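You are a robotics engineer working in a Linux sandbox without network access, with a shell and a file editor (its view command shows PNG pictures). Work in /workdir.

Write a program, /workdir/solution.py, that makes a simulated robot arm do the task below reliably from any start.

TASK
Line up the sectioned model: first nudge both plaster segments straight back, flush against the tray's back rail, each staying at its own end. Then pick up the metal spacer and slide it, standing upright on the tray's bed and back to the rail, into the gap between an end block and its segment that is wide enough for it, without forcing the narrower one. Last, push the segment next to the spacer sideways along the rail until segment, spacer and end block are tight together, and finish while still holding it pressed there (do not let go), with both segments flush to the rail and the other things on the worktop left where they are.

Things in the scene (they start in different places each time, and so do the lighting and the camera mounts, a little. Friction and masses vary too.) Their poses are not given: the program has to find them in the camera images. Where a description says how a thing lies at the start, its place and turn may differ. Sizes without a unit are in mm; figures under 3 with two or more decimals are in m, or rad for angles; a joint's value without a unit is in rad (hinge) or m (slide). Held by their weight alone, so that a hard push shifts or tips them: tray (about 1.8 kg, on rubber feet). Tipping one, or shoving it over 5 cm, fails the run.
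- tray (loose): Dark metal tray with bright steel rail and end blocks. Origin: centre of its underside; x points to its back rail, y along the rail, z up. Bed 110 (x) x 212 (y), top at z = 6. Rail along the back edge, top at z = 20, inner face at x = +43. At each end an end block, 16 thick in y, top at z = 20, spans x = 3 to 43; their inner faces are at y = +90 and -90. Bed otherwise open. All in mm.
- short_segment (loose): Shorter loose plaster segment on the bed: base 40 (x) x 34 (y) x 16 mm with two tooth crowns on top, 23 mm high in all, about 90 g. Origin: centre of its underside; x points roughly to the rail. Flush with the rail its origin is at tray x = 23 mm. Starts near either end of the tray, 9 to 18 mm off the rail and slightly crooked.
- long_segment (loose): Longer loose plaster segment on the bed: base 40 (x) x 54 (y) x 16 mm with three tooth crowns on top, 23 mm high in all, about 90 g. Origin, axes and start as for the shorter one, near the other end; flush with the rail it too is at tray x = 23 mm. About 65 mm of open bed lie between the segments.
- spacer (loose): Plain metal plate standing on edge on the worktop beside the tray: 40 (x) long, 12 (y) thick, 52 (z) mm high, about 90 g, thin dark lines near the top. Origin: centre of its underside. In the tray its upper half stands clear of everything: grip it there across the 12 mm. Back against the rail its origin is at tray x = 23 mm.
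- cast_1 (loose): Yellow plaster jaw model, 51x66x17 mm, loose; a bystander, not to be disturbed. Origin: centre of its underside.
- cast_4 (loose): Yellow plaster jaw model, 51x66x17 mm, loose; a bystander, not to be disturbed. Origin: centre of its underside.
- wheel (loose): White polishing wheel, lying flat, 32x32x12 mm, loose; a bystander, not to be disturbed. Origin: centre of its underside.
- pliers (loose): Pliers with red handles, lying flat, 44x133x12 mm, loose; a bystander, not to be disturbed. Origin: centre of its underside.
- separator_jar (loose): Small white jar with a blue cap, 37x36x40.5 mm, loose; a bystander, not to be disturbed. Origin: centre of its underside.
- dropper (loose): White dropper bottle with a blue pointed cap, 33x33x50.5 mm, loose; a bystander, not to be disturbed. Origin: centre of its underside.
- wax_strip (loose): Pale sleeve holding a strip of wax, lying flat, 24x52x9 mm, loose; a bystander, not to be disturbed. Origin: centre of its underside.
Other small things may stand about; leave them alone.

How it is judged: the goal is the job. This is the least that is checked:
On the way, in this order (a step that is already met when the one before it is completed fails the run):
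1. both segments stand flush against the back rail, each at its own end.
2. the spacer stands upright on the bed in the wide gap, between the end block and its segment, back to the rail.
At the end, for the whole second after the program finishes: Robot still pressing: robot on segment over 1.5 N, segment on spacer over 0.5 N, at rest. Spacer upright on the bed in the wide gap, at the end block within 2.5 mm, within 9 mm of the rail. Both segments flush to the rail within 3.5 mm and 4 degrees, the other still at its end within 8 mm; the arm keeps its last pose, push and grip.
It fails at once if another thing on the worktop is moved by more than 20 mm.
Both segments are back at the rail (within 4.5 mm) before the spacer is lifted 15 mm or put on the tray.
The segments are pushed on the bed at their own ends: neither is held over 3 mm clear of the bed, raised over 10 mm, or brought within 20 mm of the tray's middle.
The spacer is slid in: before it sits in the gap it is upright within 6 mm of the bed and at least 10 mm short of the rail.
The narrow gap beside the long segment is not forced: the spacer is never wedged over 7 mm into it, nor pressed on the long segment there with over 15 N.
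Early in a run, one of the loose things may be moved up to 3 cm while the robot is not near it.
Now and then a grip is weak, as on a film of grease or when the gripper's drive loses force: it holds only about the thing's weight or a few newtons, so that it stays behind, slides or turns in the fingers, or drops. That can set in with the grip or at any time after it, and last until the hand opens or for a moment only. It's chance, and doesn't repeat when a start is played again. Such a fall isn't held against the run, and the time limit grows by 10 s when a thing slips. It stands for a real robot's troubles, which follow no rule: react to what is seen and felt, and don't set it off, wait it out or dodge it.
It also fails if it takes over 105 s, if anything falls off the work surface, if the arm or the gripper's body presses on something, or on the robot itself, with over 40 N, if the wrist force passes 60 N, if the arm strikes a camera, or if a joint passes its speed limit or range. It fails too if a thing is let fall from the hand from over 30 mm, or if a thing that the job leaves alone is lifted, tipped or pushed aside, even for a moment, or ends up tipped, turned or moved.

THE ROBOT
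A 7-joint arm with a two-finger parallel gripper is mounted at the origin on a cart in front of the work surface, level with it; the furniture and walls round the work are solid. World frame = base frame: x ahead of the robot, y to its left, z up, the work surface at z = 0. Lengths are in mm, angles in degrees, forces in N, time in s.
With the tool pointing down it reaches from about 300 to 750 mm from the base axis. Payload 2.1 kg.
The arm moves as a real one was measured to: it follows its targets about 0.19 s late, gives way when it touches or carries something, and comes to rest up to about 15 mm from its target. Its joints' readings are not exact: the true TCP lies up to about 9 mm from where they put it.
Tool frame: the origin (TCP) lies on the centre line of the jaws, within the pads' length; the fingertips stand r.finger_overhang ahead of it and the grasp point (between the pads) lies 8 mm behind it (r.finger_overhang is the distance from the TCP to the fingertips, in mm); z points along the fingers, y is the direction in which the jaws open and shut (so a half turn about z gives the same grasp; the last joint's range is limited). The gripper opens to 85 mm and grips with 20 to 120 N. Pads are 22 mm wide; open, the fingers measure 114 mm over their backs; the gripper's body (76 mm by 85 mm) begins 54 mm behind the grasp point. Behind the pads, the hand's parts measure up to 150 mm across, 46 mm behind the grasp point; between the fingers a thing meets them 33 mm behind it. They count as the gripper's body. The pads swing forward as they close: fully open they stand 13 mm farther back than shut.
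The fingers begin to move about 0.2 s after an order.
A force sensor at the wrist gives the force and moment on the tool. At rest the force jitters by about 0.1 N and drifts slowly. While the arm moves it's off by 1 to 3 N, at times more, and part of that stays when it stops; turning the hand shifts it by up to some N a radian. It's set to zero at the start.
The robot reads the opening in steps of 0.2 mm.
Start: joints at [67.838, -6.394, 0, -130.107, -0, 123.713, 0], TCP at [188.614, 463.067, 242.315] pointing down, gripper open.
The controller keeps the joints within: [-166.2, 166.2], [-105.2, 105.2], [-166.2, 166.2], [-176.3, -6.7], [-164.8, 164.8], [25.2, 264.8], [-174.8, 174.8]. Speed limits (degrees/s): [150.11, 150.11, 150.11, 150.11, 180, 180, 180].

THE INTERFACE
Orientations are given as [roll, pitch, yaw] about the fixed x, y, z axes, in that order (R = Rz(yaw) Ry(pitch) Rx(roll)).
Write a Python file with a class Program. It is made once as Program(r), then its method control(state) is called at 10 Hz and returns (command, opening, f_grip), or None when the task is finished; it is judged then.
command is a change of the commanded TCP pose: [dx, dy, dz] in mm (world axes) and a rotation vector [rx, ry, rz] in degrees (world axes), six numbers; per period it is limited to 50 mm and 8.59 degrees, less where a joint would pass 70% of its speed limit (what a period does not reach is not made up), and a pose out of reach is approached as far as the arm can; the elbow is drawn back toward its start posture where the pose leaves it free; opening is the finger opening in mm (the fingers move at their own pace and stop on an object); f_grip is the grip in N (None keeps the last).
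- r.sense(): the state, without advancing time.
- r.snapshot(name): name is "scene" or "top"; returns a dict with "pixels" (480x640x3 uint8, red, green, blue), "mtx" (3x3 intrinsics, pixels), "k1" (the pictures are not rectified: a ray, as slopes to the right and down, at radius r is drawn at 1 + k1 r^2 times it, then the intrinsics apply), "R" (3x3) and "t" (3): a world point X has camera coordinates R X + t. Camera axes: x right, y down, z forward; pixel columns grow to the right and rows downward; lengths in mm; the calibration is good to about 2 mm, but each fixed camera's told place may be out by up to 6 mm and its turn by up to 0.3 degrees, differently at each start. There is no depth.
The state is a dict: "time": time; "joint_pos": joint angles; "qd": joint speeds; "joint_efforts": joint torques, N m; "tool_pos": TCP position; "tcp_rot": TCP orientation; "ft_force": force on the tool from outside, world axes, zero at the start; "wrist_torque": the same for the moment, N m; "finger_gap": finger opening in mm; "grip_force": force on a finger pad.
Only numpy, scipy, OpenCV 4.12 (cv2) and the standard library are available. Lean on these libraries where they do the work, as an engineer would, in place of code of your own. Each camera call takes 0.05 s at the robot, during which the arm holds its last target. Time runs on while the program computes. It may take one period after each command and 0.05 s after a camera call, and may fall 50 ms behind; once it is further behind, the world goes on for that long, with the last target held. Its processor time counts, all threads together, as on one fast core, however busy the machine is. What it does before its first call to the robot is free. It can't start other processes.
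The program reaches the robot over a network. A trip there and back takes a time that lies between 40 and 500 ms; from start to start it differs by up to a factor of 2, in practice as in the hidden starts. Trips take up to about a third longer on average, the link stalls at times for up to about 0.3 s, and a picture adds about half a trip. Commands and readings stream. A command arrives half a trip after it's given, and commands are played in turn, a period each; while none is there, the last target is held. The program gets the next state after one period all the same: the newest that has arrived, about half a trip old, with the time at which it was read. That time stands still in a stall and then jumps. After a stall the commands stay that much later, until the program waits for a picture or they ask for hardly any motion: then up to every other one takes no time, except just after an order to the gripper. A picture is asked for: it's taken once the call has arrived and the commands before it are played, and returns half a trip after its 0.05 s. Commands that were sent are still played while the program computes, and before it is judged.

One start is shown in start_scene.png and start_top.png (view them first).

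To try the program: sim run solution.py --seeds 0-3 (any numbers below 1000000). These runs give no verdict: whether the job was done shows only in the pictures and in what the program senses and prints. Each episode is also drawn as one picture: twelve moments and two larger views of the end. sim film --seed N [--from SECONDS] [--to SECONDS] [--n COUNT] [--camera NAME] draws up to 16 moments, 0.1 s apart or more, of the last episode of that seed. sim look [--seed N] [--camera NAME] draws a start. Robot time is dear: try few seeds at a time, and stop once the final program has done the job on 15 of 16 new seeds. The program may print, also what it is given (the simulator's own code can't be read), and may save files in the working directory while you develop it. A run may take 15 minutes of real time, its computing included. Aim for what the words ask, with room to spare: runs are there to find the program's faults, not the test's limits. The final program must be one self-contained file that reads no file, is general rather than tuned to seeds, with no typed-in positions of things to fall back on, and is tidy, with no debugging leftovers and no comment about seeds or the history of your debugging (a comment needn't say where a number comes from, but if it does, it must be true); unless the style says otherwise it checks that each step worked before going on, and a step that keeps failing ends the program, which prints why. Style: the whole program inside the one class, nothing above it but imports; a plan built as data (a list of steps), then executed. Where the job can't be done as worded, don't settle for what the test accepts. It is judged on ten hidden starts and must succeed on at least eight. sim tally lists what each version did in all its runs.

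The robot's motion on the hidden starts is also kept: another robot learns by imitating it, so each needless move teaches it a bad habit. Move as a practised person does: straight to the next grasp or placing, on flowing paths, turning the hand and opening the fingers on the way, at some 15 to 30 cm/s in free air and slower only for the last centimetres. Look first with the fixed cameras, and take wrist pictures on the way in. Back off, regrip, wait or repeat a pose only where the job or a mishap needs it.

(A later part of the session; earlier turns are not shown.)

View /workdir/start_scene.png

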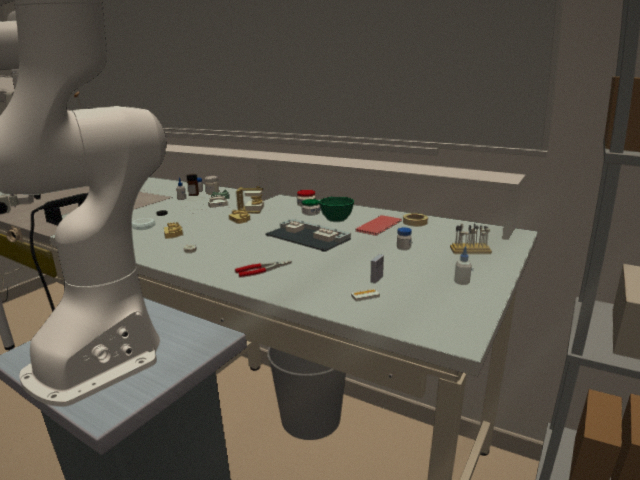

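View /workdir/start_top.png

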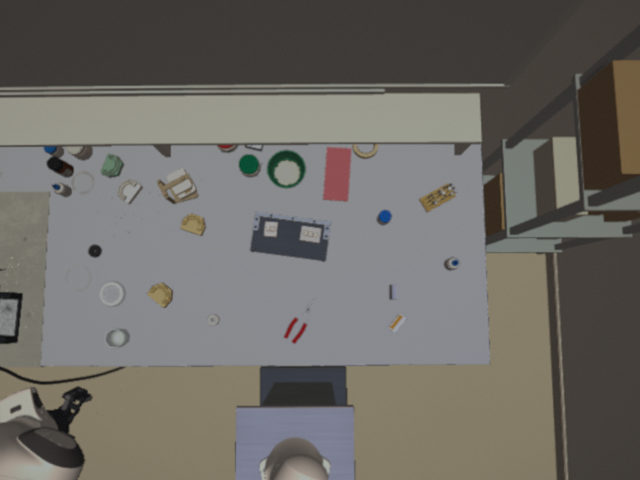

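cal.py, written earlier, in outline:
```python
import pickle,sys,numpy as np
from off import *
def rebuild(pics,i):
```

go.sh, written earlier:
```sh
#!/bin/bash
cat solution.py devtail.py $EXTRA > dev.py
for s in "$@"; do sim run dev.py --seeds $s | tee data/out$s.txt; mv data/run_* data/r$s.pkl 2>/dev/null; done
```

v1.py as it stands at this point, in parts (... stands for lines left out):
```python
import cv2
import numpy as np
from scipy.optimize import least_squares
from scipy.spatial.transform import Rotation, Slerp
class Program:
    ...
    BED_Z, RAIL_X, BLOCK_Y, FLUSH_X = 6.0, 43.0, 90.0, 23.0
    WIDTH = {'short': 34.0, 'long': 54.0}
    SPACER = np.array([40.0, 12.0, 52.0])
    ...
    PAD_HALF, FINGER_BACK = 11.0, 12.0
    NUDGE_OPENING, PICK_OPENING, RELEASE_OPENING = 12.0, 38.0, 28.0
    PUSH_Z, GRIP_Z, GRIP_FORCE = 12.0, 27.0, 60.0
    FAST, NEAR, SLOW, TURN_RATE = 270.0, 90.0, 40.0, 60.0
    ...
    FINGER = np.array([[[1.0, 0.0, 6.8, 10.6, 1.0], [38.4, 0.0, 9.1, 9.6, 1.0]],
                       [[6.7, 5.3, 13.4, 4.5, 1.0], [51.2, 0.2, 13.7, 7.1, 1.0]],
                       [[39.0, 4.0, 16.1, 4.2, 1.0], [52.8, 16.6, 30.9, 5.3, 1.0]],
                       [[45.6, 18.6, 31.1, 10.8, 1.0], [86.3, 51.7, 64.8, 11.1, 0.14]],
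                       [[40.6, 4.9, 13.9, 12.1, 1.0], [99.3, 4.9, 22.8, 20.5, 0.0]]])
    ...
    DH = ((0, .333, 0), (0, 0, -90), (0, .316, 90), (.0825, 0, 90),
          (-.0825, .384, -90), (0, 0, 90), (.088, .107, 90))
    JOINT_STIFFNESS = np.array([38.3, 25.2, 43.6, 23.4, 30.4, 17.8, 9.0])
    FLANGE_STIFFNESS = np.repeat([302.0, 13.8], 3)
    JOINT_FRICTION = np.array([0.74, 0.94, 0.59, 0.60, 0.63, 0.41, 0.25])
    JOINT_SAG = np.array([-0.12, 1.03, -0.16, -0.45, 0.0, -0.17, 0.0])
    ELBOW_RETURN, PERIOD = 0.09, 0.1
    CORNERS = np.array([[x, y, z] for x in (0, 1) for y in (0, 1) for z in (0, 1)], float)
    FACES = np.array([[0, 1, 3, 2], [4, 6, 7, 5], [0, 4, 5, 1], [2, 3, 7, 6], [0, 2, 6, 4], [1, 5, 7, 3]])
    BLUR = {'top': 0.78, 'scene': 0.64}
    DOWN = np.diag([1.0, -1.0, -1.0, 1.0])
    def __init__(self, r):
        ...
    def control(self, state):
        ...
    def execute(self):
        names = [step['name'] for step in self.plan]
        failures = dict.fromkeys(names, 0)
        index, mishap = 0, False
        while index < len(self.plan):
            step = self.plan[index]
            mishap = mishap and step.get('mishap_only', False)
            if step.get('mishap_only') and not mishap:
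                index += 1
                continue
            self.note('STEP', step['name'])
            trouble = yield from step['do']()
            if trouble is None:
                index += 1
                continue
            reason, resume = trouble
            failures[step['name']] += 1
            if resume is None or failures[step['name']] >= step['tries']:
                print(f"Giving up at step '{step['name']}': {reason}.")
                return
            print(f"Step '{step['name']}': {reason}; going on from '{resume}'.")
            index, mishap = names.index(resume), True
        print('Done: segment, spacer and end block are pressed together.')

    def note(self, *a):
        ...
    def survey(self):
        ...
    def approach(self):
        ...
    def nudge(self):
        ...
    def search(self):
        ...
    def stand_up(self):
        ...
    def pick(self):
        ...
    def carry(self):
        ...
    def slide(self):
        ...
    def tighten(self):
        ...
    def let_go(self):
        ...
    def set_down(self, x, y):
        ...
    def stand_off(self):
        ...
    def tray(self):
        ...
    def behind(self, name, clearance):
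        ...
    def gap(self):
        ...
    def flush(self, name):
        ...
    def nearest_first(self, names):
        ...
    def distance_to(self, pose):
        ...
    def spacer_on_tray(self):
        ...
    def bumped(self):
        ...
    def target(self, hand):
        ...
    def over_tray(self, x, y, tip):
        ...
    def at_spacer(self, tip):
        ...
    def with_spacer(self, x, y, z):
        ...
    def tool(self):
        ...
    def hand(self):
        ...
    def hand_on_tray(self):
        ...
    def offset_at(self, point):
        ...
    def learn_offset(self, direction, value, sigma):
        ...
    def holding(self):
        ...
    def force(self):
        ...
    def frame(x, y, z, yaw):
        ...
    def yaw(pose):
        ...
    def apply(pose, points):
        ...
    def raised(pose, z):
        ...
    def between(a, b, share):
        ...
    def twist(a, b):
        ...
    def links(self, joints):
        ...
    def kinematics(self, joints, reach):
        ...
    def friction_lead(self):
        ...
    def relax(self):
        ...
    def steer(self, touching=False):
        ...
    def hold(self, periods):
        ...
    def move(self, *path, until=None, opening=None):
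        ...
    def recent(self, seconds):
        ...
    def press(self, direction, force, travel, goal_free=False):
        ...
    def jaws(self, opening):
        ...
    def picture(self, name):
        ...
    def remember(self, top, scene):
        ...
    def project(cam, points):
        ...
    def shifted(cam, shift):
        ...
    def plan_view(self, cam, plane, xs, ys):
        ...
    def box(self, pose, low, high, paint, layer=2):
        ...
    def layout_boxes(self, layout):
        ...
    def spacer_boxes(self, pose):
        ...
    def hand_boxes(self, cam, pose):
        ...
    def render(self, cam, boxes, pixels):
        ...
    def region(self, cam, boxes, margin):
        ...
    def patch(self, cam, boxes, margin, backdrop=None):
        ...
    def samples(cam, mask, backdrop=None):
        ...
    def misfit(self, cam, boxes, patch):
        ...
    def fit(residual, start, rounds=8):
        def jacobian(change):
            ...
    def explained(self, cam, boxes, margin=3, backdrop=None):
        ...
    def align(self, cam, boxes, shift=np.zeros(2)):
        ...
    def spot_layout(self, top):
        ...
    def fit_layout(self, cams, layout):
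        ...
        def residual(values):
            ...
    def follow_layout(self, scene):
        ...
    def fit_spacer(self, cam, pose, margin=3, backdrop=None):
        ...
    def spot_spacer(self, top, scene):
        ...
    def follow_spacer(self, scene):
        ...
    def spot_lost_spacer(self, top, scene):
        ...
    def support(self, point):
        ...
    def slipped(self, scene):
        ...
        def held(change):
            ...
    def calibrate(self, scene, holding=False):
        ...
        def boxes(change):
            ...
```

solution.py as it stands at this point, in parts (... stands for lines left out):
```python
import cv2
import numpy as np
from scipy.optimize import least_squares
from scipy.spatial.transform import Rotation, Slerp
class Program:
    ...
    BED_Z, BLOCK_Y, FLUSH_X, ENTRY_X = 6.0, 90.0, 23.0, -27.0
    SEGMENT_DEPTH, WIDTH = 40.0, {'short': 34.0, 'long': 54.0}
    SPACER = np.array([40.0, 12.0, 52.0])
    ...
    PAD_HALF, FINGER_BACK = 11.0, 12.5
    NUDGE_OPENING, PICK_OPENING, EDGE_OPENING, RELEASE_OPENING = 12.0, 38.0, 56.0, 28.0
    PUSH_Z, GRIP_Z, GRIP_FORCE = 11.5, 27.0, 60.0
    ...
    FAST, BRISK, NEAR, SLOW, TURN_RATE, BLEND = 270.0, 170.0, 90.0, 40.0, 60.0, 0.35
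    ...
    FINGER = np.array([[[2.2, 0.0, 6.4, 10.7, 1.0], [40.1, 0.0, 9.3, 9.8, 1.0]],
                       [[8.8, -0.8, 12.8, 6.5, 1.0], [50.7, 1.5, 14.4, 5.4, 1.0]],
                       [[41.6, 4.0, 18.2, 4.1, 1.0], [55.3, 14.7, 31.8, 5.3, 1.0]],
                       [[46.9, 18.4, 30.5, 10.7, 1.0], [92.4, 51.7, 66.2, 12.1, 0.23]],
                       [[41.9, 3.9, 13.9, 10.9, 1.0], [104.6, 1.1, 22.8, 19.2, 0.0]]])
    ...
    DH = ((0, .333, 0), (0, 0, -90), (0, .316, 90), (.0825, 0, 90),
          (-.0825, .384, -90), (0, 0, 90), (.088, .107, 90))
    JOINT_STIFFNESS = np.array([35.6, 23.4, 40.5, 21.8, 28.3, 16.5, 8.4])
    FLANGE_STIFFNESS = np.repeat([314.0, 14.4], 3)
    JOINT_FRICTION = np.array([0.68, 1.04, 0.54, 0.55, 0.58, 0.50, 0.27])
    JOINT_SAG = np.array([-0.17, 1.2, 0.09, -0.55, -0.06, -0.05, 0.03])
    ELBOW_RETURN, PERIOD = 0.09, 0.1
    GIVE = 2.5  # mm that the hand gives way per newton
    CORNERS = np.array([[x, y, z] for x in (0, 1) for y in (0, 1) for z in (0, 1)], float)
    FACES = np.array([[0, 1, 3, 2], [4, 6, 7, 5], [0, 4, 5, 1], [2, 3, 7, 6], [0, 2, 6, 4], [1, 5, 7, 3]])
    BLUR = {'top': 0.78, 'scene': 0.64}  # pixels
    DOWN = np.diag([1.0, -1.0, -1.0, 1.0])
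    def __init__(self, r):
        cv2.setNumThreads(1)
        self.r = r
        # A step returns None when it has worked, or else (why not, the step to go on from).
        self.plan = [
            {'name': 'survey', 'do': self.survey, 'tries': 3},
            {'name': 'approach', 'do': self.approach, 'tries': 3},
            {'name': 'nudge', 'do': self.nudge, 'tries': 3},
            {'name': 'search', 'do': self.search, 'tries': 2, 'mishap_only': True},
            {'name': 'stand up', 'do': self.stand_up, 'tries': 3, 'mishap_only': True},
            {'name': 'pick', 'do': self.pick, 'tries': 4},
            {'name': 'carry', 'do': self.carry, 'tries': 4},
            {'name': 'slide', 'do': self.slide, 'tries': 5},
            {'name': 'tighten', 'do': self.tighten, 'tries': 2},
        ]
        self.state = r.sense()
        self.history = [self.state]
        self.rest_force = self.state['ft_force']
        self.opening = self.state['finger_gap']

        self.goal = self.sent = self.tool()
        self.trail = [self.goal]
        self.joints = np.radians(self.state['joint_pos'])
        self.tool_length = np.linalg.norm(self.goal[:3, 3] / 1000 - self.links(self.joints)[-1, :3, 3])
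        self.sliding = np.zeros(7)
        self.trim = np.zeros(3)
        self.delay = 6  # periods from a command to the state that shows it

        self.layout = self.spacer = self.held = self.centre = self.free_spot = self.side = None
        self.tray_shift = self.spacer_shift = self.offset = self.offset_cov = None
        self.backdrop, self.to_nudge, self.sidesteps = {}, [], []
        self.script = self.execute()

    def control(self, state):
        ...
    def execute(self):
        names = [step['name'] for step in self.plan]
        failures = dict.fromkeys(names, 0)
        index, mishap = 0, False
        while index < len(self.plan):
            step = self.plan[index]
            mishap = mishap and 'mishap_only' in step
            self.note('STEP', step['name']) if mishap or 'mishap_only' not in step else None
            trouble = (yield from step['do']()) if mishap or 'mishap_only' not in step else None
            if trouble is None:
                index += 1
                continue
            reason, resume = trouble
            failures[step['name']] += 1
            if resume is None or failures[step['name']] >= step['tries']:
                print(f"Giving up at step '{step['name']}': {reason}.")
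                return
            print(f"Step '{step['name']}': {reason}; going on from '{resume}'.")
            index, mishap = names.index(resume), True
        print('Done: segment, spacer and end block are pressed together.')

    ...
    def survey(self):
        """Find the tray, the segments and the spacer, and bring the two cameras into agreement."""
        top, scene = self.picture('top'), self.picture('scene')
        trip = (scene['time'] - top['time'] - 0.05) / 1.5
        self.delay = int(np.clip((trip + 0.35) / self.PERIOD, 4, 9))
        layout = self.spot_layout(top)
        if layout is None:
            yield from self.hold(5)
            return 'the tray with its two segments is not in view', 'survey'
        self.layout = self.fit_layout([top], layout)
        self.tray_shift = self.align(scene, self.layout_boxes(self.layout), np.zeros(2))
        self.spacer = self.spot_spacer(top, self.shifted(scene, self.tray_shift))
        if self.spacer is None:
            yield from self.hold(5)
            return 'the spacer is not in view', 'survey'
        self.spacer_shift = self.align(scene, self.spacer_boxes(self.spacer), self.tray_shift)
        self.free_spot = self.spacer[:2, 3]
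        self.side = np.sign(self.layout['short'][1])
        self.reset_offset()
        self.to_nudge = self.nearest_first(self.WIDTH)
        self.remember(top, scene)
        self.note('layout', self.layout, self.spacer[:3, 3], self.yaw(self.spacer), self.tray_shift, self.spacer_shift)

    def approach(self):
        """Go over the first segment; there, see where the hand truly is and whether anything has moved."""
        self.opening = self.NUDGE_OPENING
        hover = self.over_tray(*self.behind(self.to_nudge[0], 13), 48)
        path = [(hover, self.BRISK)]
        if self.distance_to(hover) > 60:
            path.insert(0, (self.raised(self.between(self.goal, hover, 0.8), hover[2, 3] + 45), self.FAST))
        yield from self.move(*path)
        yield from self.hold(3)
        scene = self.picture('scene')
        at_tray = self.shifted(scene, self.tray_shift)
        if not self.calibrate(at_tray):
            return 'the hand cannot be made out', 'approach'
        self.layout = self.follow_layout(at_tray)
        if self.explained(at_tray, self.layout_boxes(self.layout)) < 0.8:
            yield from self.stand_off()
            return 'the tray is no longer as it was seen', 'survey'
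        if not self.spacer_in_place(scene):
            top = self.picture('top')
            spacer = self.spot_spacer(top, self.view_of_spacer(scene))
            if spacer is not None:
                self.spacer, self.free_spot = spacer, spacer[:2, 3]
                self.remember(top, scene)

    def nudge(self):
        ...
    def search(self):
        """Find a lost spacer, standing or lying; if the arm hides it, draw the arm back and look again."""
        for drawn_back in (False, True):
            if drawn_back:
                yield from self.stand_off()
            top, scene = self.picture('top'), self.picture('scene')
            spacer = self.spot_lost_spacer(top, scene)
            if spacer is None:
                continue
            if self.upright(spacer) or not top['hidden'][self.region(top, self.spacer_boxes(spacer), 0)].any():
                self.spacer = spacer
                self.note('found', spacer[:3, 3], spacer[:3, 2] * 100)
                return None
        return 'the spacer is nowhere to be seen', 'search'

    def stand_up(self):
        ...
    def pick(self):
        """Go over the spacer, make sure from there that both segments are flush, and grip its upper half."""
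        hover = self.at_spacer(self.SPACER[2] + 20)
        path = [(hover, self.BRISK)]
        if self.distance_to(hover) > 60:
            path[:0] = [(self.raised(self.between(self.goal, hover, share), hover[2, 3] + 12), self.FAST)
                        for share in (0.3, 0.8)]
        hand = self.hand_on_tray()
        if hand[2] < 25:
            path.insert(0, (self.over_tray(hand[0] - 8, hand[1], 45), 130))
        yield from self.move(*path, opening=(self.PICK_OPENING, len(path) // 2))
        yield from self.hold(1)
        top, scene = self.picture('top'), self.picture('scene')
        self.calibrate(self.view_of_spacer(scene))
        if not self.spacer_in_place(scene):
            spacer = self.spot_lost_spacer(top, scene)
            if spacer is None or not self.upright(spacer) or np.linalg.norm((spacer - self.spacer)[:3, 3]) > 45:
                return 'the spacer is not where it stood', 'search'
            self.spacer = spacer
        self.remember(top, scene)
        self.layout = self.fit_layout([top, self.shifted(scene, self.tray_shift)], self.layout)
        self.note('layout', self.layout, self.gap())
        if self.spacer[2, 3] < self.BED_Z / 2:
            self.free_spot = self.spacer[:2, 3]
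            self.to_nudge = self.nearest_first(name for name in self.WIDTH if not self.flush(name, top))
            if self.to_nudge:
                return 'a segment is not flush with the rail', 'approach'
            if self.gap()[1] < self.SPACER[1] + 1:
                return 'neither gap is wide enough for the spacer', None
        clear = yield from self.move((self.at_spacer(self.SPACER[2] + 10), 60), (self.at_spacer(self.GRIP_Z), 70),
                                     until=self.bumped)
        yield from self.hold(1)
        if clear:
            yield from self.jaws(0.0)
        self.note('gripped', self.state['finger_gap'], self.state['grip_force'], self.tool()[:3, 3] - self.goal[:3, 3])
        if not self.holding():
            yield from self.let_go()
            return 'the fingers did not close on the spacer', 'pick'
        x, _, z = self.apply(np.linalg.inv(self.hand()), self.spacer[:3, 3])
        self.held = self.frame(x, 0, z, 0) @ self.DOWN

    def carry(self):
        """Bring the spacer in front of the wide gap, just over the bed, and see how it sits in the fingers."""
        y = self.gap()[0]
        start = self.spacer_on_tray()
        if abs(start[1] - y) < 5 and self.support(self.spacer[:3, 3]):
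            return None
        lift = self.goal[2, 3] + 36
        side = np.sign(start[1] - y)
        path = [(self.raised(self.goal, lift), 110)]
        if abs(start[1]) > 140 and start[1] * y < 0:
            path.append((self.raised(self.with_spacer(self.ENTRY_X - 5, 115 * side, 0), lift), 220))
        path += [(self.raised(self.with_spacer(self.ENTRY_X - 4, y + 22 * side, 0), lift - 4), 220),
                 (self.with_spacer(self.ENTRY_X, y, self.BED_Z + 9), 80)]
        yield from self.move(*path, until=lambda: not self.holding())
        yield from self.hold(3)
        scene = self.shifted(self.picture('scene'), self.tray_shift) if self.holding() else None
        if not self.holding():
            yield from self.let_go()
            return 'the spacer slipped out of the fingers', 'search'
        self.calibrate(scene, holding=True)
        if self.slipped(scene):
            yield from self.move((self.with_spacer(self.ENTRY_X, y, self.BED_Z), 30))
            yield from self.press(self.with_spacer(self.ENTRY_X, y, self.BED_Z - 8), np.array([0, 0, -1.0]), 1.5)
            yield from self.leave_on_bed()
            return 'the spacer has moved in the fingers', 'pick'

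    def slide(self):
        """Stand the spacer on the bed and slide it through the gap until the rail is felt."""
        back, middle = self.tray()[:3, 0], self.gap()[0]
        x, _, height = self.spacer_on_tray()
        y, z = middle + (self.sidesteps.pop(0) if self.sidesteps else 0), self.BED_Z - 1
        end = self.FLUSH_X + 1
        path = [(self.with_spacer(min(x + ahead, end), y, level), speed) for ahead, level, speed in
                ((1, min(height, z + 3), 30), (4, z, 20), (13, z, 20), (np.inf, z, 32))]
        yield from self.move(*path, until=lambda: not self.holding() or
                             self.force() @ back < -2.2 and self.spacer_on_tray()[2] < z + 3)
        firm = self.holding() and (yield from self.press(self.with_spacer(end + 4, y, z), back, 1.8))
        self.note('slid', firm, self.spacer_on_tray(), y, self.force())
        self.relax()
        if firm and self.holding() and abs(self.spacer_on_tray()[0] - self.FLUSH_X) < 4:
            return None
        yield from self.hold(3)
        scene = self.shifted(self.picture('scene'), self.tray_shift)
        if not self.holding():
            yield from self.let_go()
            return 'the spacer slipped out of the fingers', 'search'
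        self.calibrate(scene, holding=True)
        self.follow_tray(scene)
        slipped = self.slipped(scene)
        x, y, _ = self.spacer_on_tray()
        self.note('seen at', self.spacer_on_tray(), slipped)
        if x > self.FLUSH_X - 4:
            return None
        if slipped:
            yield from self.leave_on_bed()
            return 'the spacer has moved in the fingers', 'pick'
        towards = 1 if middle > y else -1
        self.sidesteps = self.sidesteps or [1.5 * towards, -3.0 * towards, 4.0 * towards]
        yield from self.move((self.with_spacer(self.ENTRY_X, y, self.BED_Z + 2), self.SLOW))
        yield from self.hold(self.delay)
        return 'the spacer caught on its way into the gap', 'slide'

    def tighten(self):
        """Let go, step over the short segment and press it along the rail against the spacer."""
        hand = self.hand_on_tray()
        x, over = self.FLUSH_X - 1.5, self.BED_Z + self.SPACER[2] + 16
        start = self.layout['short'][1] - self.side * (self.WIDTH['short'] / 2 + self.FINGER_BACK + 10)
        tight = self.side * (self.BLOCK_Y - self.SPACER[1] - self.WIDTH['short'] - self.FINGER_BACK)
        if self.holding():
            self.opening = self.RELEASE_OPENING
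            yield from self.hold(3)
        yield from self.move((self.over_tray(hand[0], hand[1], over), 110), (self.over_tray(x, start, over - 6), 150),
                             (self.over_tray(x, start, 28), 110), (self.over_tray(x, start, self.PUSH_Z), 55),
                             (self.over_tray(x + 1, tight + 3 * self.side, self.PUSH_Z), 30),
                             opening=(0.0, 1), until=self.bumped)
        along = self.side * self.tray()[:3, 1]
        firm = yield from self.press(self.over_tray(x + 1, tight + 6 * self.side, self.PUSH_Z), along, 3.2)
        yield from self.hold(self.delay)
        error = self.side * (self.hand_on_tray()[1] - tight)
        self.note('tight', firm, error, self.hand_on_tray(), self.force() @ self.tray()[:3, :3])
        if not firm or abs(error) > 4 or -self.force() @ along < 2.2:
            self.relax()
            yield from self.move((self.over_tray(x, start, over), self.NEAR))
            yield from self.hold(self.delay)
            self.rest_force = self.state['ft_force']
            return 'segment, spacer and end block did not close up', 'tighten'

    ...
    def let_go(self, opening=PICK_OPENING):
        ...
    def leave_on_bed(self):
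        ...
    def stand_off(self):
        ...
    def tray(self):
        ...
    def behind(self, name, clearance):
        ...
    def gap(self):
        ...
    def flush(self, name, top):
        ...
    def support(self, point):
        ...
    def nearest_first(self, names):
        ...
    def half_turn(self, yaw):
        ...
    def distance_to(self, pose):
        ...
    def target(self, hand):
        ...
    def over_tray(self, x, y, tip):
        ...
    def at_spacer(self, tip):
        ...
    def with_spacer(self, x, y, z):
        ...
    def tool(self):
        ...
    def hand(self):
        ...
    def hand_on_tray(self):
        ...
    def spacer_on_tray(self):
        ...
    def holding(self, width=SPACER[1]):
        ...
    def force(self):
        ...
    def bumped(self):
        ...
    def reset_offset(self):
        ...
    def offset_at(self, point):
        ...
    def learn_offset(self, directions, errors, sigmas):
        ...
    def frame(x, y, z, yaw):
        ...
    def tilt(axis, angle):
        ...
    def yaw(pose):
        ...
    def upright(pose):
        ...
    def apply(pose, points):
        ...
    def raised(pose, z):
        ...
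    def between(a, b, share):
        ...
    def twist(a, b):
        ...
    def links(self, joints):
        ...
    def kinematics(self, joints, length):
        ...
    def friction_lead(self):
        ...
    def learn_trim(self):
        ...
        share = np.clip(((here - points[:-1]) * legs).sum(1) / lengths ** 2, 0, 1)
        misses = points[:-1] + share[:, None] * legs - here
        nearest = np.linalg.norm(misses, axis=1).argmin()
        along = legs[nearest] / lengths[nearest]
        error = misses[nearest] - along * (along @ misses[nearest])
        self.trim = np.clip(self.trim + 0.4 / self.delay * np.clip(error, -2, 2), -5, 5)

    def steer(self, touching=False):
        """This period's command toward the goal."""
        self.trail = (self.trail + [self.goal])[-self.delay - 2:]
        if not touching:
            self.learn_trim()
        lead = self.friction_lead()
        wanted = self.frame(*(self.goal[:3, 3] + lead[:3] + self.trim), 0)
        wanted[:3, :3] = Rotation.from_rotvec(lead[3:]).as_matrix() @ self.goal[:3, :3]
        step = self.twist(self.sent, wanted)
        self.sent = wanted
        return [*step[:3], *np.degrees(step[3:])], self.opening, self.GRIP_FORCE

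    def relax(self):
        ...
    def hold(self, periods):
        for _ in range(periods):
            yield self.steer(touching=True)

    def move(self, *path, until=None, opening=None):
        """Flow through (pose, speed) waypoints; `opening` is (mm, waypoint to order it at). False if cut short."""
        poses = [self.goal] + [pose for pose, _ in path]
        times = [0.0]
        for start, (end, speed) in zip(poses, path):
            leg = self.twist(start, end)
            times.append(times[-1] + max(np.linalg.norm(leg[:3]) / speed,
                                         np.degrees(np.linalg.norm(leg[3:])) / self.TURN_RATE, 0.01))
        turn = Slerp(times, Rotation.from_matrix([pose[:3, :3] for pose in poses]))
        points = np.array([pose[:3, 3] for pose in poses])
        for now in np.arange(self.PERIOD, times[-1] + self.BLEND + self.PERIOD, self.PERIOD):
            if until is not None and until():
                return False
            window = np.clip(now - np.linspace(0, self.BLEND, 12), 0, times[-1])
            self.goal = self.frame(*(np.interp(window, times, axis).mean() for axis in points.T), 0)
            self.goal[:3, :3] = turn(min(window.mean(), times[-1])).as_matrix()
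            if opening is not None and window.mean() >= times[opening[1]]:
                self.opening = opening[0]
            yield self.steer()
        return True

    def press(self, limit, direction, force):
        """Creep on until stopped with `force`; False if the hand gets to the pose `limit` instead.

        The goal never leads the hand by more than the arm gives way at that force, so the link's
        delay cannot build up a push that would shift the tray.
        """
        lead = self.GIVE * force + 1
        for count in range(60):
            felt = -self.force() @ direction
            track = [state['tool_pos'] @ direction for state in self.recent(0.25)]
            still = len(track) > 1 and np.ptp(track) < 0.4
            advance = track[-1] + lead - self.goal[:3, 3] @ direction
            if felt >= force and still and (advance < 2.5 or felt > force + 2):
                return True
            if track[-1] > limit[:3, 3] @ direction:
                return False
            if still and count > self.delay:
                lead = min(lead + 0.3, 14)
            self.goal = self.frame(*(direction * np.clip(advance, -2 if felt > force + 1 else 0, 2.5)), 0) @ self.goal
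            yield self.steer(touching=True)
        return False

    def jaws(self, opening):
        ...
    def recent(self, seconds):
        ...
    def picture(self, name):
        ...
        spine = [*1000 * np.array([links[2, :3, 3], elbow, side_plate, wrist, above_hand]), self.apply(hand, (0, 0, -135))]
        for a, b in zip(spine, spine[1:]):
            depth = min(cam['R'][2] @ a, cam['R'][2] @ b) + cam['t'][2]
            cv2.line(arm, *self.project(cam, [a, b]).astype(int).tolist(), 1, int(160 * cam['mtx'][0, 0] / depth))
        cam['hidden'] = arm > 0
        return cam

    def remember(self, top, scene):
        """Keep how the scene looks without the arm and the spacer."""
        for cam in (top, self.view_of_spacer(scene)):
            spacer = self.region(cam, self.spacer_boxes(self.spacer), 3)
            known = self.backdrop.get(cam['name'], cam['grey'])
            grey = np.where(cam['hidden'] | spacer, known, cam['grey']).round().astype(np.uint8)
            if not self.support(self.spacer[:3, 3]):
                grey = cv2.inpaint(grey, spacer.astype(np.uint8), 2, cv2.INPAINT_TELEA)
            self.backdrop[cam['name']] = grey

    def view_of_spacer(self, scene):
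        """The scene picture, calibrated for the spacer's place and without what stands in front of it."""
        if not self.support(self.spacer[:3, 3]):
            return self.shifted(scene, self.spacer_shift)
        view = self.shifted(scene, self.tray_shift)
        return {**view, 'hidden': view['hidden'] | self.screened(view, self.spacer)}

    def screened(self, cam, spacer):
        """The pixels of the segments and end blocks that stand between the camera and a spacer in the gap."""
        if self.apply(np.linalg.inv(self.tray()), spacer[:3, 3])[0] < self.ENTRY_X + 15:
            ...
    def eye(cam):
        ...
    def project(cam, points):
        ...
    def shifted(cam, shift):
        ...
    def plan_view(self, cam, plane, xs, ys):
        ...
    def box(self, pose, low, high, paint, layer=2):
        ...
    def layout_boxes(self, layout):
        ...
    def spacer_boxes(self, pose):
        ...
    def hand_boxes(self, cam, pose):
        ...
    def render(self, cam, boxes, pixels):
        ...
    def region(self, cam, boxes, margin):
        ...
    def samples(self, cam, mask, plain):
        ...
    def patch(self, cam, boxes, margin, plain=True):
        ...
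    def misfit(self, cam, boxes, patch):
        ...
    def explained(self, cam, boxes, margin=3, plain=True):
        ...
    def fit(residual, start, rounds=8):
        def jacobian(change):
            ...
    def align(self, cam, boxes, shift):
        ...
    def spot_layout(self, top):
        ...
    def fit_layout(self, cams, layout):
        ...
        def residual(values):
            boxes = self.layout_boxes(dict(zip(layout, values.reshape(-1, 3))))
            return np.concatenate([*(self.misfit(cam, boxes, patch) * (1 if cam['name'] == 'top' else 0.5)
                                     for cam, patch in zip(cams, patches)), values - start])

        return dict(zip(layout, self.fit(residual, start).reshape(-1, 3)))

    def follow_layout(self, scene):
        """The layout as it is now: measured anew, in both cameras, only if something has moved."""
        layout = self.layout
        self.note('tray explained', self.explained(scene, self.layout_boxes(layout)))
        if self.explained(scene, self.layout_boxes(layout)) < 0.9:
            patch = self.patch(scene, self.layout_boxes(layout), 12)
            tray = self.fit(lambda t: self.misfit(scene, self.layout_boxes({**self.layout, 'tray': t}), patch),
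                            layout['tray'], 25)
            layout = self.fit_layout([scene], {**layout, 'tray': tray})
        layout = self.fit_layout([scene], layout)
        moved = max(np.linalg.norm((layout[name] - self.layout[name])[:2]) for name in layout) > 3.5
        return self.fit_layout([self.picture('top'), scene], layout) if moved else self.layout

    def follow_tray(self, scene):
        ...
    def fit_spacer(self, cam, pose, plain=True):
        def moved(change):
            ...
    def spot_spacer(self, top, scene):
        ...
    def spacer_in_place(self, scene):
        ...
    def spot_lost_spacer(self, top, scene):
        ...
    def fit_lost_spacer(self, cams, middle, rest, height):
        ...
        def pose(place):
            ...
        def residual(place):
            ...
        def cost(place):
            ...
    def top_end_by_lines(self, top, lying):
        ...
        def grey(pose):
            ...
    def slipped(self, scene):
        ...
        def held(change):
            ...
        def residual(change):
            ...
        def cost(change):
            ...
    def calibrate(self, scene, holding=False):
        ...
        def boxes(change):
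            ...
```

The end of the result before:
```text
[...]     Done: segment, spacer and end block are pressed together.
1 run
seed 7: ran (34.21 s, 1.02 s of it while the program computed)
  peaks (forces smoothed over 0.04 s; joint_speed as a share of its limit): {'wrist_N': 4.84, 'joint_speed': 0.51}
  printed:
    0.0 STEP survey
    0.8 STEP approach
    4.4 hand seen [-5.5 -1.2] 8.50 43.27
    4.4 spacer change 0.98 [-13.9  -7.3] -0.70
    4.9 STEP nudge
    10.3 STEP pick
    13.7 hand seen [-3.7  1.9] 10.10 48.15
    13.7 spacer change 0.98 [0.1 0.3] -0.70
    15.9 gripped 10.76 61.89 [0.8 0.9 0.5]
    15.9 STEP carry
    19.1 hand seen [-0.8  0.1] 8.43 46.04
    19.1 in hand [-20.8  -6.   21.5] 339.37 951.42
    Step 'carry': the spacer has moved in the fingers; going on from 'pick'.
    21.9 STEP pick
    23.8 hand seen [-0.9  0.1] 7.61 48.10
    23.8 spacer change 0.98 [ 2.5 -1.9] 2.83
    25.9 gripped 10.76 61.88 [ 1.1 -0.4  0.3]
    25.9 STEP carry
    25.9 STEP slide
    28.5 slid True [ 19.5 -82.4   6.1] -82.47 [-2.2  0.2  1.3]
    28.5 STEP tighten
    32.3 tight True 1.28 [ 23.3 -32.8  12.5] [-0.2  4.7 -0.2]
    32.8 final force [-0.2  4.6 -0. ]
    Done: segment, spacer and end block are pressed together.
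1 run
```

```bash
cd /workdir; export OMP_NUM_THREADS=1 OPENBLAS_NUM_THREADS=1
cat > late.py <<'E'
from cal import *
import copy
rng=np.random.default_rng(0)
for s in sys.argv[1:]:
    log,pics,notes=pickle.load(open(f'data/r{s}.pkl','rb'))
    tag=[log[p[3]][0] if p[3]<len(log) else '' for p in pics];i=tag.index('pick')
    def cam(P,j):
        P.r=Fake({'state':pics[j][2],pics[j][0]+'0':pics[j][1]});return P.picture(pics[j][0])
    P=Program(Fake({'state':pics[0][2],'top0':pics[0][1],'scene0':pics[1][1]}));list(P.survey())
    L0=copy.deepcopy(P.layout);sc=P.shifted(cam(P,2),P.tray_shift);E=[]
    if pics[3][0]=='top':
      for k in range(4):
        a=rng.uniform(0,6.28);P.layout={**L0,'tray':L0['tray']+(30*np.cos(a),30*np.sin(a),rng.uniform(-6,6))};P.r=Fake({'state':pics[3][2],'top0':pics[3][1]})
        L=P.follow_layout(sc);E.append(max(np.abs(L[n]-L0[n]).max() for n in L))
    P.layout=L0;P.offset=pics[i][4]['offset'];top,sc=cam(P,i),cam(P,i+1);t=time.process_time()
    ip=P.spacer_in_place(sc);f=P.spot_lost_spacer(top,sc);tr=[n for n in notes if n[1][0]=='gripped'][0][3]['spacer']
    print(s,'tray err',np.array(E),'| in place',ip,'moved %.0f'%np.linalg.norm((tr-P.spacer)[:3,3]),None if f is None else ((f-tr)[:3,3],'%.1f'%((P.yaw(f)-P.yaw(tr)+90)%180-90),P.upright(f)),'%.2f'%(time.process_time()-t))
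E
python3 late.py 0 1 2 3 4 5 6 7 8 9 10 20
```

```text
0 tray err [1.5 1.5 1.5 1.5] | in place False moved 17 (array([105.5, 295.9,  12. ]), '54.6', np.False_) 0.31
1 tray err [3.4 3.5 3.4 3.4] | in place False moved 25 (array([-5.7,  2.4,  0. ]), '-15.4', np.True_) 0.26
2 tray err [1.3 1.3 1.3 1.3] | in place False moved 18 (array([0.6, 0.2, 0. ]), '-0.6', np.True_) 0.31
3 tray err [0.9 0.9 0.9 0.9] | in place False moved 22 (array([0.7, 0.3, 0. ]), '2.5', np.True_) 0.29
4 tray err [1.3 1.3 1.3 1.3] | in place False moved 20 (array([116.7, 358.3,  12. ]), '-29.7', np.False_) 0.30
5 tray err [12.6 12.6 12.6 12.6] | in place False moved 32 (array([1.9, 0.1, 0. ]), '1.6', np.True_) 0.34
6 tray err [2.2 2.2 2.2 2.2] | in place False moved 24 (array([0.7, 0.4, 0. ]), '2.6', np.True_) 0.31
7 tray err [1.9 1.9 1.9 1.9] | in place False moved 16 (array([0.1, 0.3, 0. ]), '-0.8', np.True_) 0.35
8 tray err [3.4 3.4 3.4 3.4] | in place False moved 15 (array([0.7, 0. , 0. ]), '1.4', np.True_) 0.31
9 tray err [1.8 1.8 1.8 1.8] | in place False moved 20 (array([0.8, 0.3, 0. ]), '2.0', np.True_) 0.27
10 tray err [2.5 2.5 2.5 2.5] | in place False moved 21 (array([ 89.6, 254.5,  12. ]), '-83.1', np.False_) 0.33
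20 tray err [2.3 2.3 2.3 2.3] | in place False moved 23 (array([100.2, 430.7,  12. ]), '66.3', np.False_) 0.30
```

```bash
cd /workdir; export OMP_NUM_THREADS=1 OPENBLAS_NUM_THREADS=1
python3 - <<'E'
s=open('solution.py').read()
def r(a,b):
    global s
    assert a in s,a
    s=s.replace(a,b)
old=s[s.index("    def remember(self"):s.index("    def view_of_spacer")]
r(old,'''    def remember(self, top, scene):
        """Keep how the scene looks without the arm and the spacer."""
        for cam in (top, self.view_of_spacer(scene)):
            grey = np.where(cam['hidden'], self.backdrop.get(cam['name'], cam['grey']), cam['grey'])
            spacer = self.region(cam, self.spacer_boxes(self.spacer), 3).astype(np.uint8)
            self.backdrop[cam['name']] = cv2.inpaint(grey.round().astype(np.uint8), spacer, 2, cv2.INPAINT_TELEA)

    def remember_tray(self, top, scene):
        """Bring the tray's part of that up to date, leaving out wherever the spacer may have got to."""
        around = [self.box(self.spacer, (-50, -40, 0), (50, 40, self.SPACER[2]), 'spacer')]
        for cam in (top, self.shifted(scene, self.tray_shift)):
            fresh = self.region(cam, self.layout_boxes(self.layout), 4) & ~cam['hidden'] & ~self.region(cam, around, 0)
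            self.backdrop[cam['name']][fresh] = cam['grey'][fresh].round()

''')
r("""        self.calibrate(self.view_of_spacer(scene))
""","""        self.remember_tray(top, scene)
        self.calibrate(self.view_of_spacer(scene))
""")
r("""            self.spacer = spacer
        self.remember(top, scene)
        self.layout = self.fit_layout([top, self.shifted(scene, self.tray_shift)], self.layout)
        self.note('layout', self.layout, self.gap())
        if self.spacer[2, 3] < self.BED_Z / 2:
""","""            self.spacer = spacer
        if not self.support(self.spacer[:3, 3]):
            self.layout = self.fit_layout([top, self.shifted(scene, self.tray_shift)], self.layout)
            self.note('layout', self.layout, self.gap())
""")
r("""        if not self.spacer_in_place(scene):
            top = self.picture('top')""","""        if not self.spacer_in_place(scene):
            top = self.picture('top')""")
open('solution.py','w').write(s)
E
sed -i 's/    ip=P.spacer_in_place/    P.remember_tray(top,sc);ip=P.spacer_in_place/; s/range(4)/range(1)/' late.py; python3 late.py 0 1 2 3 4 5 6 7 8 9 10 20
```

```text
0 tray err [1.5] | in place False moved 17 (array([-0.9, -0.3,  0. ]), '0.5', np.True_) 0.08
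1 tray err [3.4] | in place False moved 25 (array([-5.7,  2.4,  0. ]), '-15.4', np.True_) 0.08
2 tray err [1.3] | in place False moved 18 (array([0.6, 0.2, 0. ]), '-0.6', np.True_) 0.07
3 tray err [0.9] | in place False moved 22 (array([0.7, 0.3, 0. ]), '2.5', np.True_) 0.09
4 tray err [1.3] | in place False moved 20 (array([0.8, 0.1, 0. ]), '-1.6', np.True_) 0.08
5 tray err [12.6] | in place False moved 32 (array([1.9, 0.1, 0. ]), '1.6', np.True_) 0.10
6 tray err [2.2] | in place False moved 24 (array([0.7, 0.4, 0. ]), '2.6', np.True_) 0.08
7 tray err [1.9] | in place False moved 16 (array([0.1, 0.3, 0. ]), '-0.8', np.True_) 0.08
8 tray err [3.4] | in place False moved 15 (array([0.7, 0. , 0. ]), '1.4', np.True_) 0.09
9 tray err [1.8] | in place False moved 20 (array([0.8, 0.3, 0. ]), '2.0', np.True_) 0.08
10 tray err [2.5] | in place False moved 21 (array([0.5, 0.3, 0. ]), '0.2', np.True_) 0.10
20 tray err [2.3] | in place False moved 23 (array([3.7, 1.2, 0. ]), '1.0', np.True_) 0.09
```

```bash
cd /workdir; export OMP_NUM_THREADS=1 OPENBLAS_NUM_THREADS=1
python3 - <<'E'
s=open('solution.py').read()
def r(a,b):
    global s
    assert a in s,a
    s=s.replace(a,b)
r("""        yield from self.hold(3)
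        scene = self.picture('scene')
        at_tray =""","""        yield from self.hold(1)
        top, scene = self.picture('top'), self.picture('scene')
        at_tray =""")
r("self.follow_layout(at_tray)","self.follow_layout(top, at_tray)")
r("def follow_layout(self, scene)","def follow_layout(self, top, scene)")
r("[self.picture('top'), scene]","[top, scene]")
r("""            top = self.picture('top')
            spacer = self.spot_spacer""","""            spacer = self.spot_spacer""")
r("self.spacer, self.free_spot = spacer, spacer[:2, 3]","self.spacer = spacer")
r("""            self.free_spot = self.spacer[:2, 3]
            self.to_nudge""","""            self.to_nudge""")
r("""    def steer(self, touching=False):""","""    def steer(self):""")
r("""        if not touching:
            self.learn_trim()
""","")
r("""            yield self.steer()
        return True""","""            self.learn_trim()
            yield self.steer()
        return True""")
s=s.replace("steer(touching=True)","steer()")
r("""            mishap = mishap and 'mishap_only' in step
            self.note('STEP', step['name']) if mishap or 'mishap_only' not in step else None
            trouble = (yield from step['do']()) if mishap or 'mishap_only' not in step else None
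""","""            if step.get('mishap_only') and not mishap:
                index += 1
                continue
            mishap = step.get('mishap_only', False)
            self.note('STEP', step['name'])
            trouble = yield from step['do']()
""")
r("""        print('Done: segment, spacer and end block are pressed together.')
""","")
r("""        if not firm or abs(error) > 4 or -self.force() @ along < 2.2:
            self.relax()
            yield from self.move((self.over_tray(x, start, over), self.NEAR))
            yield from self.hold(self.delay)
            self.rest_force = self.state['ft_force']
            return 'segment, spacer and end block did not close up', 'tighten'
""","""        push = -self.force() @ along
        if not firm or abs(error) > 4 or push < 2.2:
            self.relax()
            yield from self.move((self.over_tray(x, start, over), self.NEAR))
            yield from self.hold(self.delay)
            self.rest_force = self.state['ft_force']
            return 'segment, spacer and end block did not close up', 'tighten'
        print(f'Done: pressing with {push:.1f} N, {error:+.1f} mm from where a tight row is expected to stop the hand.')
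""")
r("""        if x > self.FLUSH_X - 4:
            return None
""","""        if x > self.FLUSH_X - 4:
            print('The rail was not felt where expected, but the spacer is seen to stand at it.')
            return None
""")
open('src.py','w').write(s)
E
cat > build.sh <<'E'
grep -v '^ *self\.note(' src.py > solution.py
E
sh build.sh; sed -i 's/cat solution.py devtail/cat src.py devtail/' go.sh
cat > endchk.py <<'E'
from cal import *
for s in sys.argv[1:]:
    log,pics,notes=pickle.load(open(f'data/r{s}.pkl','rb'));P,cam=rebuild(pics,len(pics)-1);cam=P.shifted(cam,P.tray_shift);sd=P.side
    def boxes(x):
        L={'tray':x[:3],'short':x[3:6],'long':x[6:9]};T=P.frame(*x[:2],0,x[2])
        b=P.layout_boxes(L);b=[(c,p,2 if l==3 else l) for c,p,l in b];sp=P.spacer_boxes(T@P.frame(x[9],x[10],6,0))[0]
        return b+[(sp[0],sp[1],2)]
    x0=np.r_[P.layout['tray'],23,61*sd,0,P.layout['long'],23,84*sd]
    m=P.region(cam,boxes(x0),2)&~P.region(cam,P.hand_boxes(cam,P.hand()),1);pa=P.samples(cam,m,True)
    x=P.fit(lambda x:np.r_[P.misfit(cam,boxes(x),pa),x-x0],x0,20);print(s,'tray moved',x[:3]-x0[:3],'short',x[3:6],'long',x[6:9],'spacer',x[9:])
E
python3 endchk.py 1 2 3 4 5 6 7 8 9 10 20; grep -n note solution.py; awk 'length>120' solution.py; wc -l solution.py
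```

```text
1 tray moved [-0.1  0.2 -0.2] short [ 23.2 -62.9   0.5] long [23.3 54.3  0.9] spacer [ 31.9 -81.3]
2 tray moved [ 0.   0.  -0.2] short [ 22.5 -62.4  -1.5] long [23.3 57.  -0.7] spacer [ 22.1 -84.4]
3 tray moved [-0.   0.1  0.3] short [ 23.1 -60.5   2.2] long [22.7 54.2  0.7] spacer [ 21.  -83.1]
4 tray moved [0.3 1.  0. ] short [ 22.8 -60.6  -0.3] long [22.1 54.3 -0.9] spacer [ 21.7 -84.3]
5 tray moved [0.3 0.3 0.5] short [22.  60.3  0.9] long [ 22.1 -54.9  -1.8] spacer [20.  81.8]
6 tray moved [-0.   0.2 -0.3] short [23.5 61.3  1. ] long [ 23.4 -55.8   0.3] spacer [22.7 84. ]
7 tray moved [ 0.5  0.3 -0.3] short [ 23.5 -62.1   1.1] long [22.  56.6 -1.1] spacer [ 21.8 -84.8]
8 tray moved [-0.1  0.3  0.2] short [22.7 60.3  2.5] long [ 22.7 -53.1   0.5] spacer [21.6 82.9]
9 tray moved [-0.1  0.2 -0.1] short [25.6 63.1  3.3] long [ 23.8 -53.4   0.5] spacer [24.6 86.2]
10 tray moved [ 1.3  1.6 -0.1] short [ 23.1 -62.6   1.3] long [22.8 55.3 -0.4] spacer [ 23.  -84.5]
20 tray moved [ 0.2  0.1 -0.1] short [21.9 61.1 -1.3] long [ 22.5 -54.8  -3.2] spacer [24.9 86.9]
        spine = [*1000 * np.array([links[2, :3, 3], elbow, side_plate, wrist, above_hand]), self.apply(hand, (0, 0, -135))]
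1020 solution.py
```

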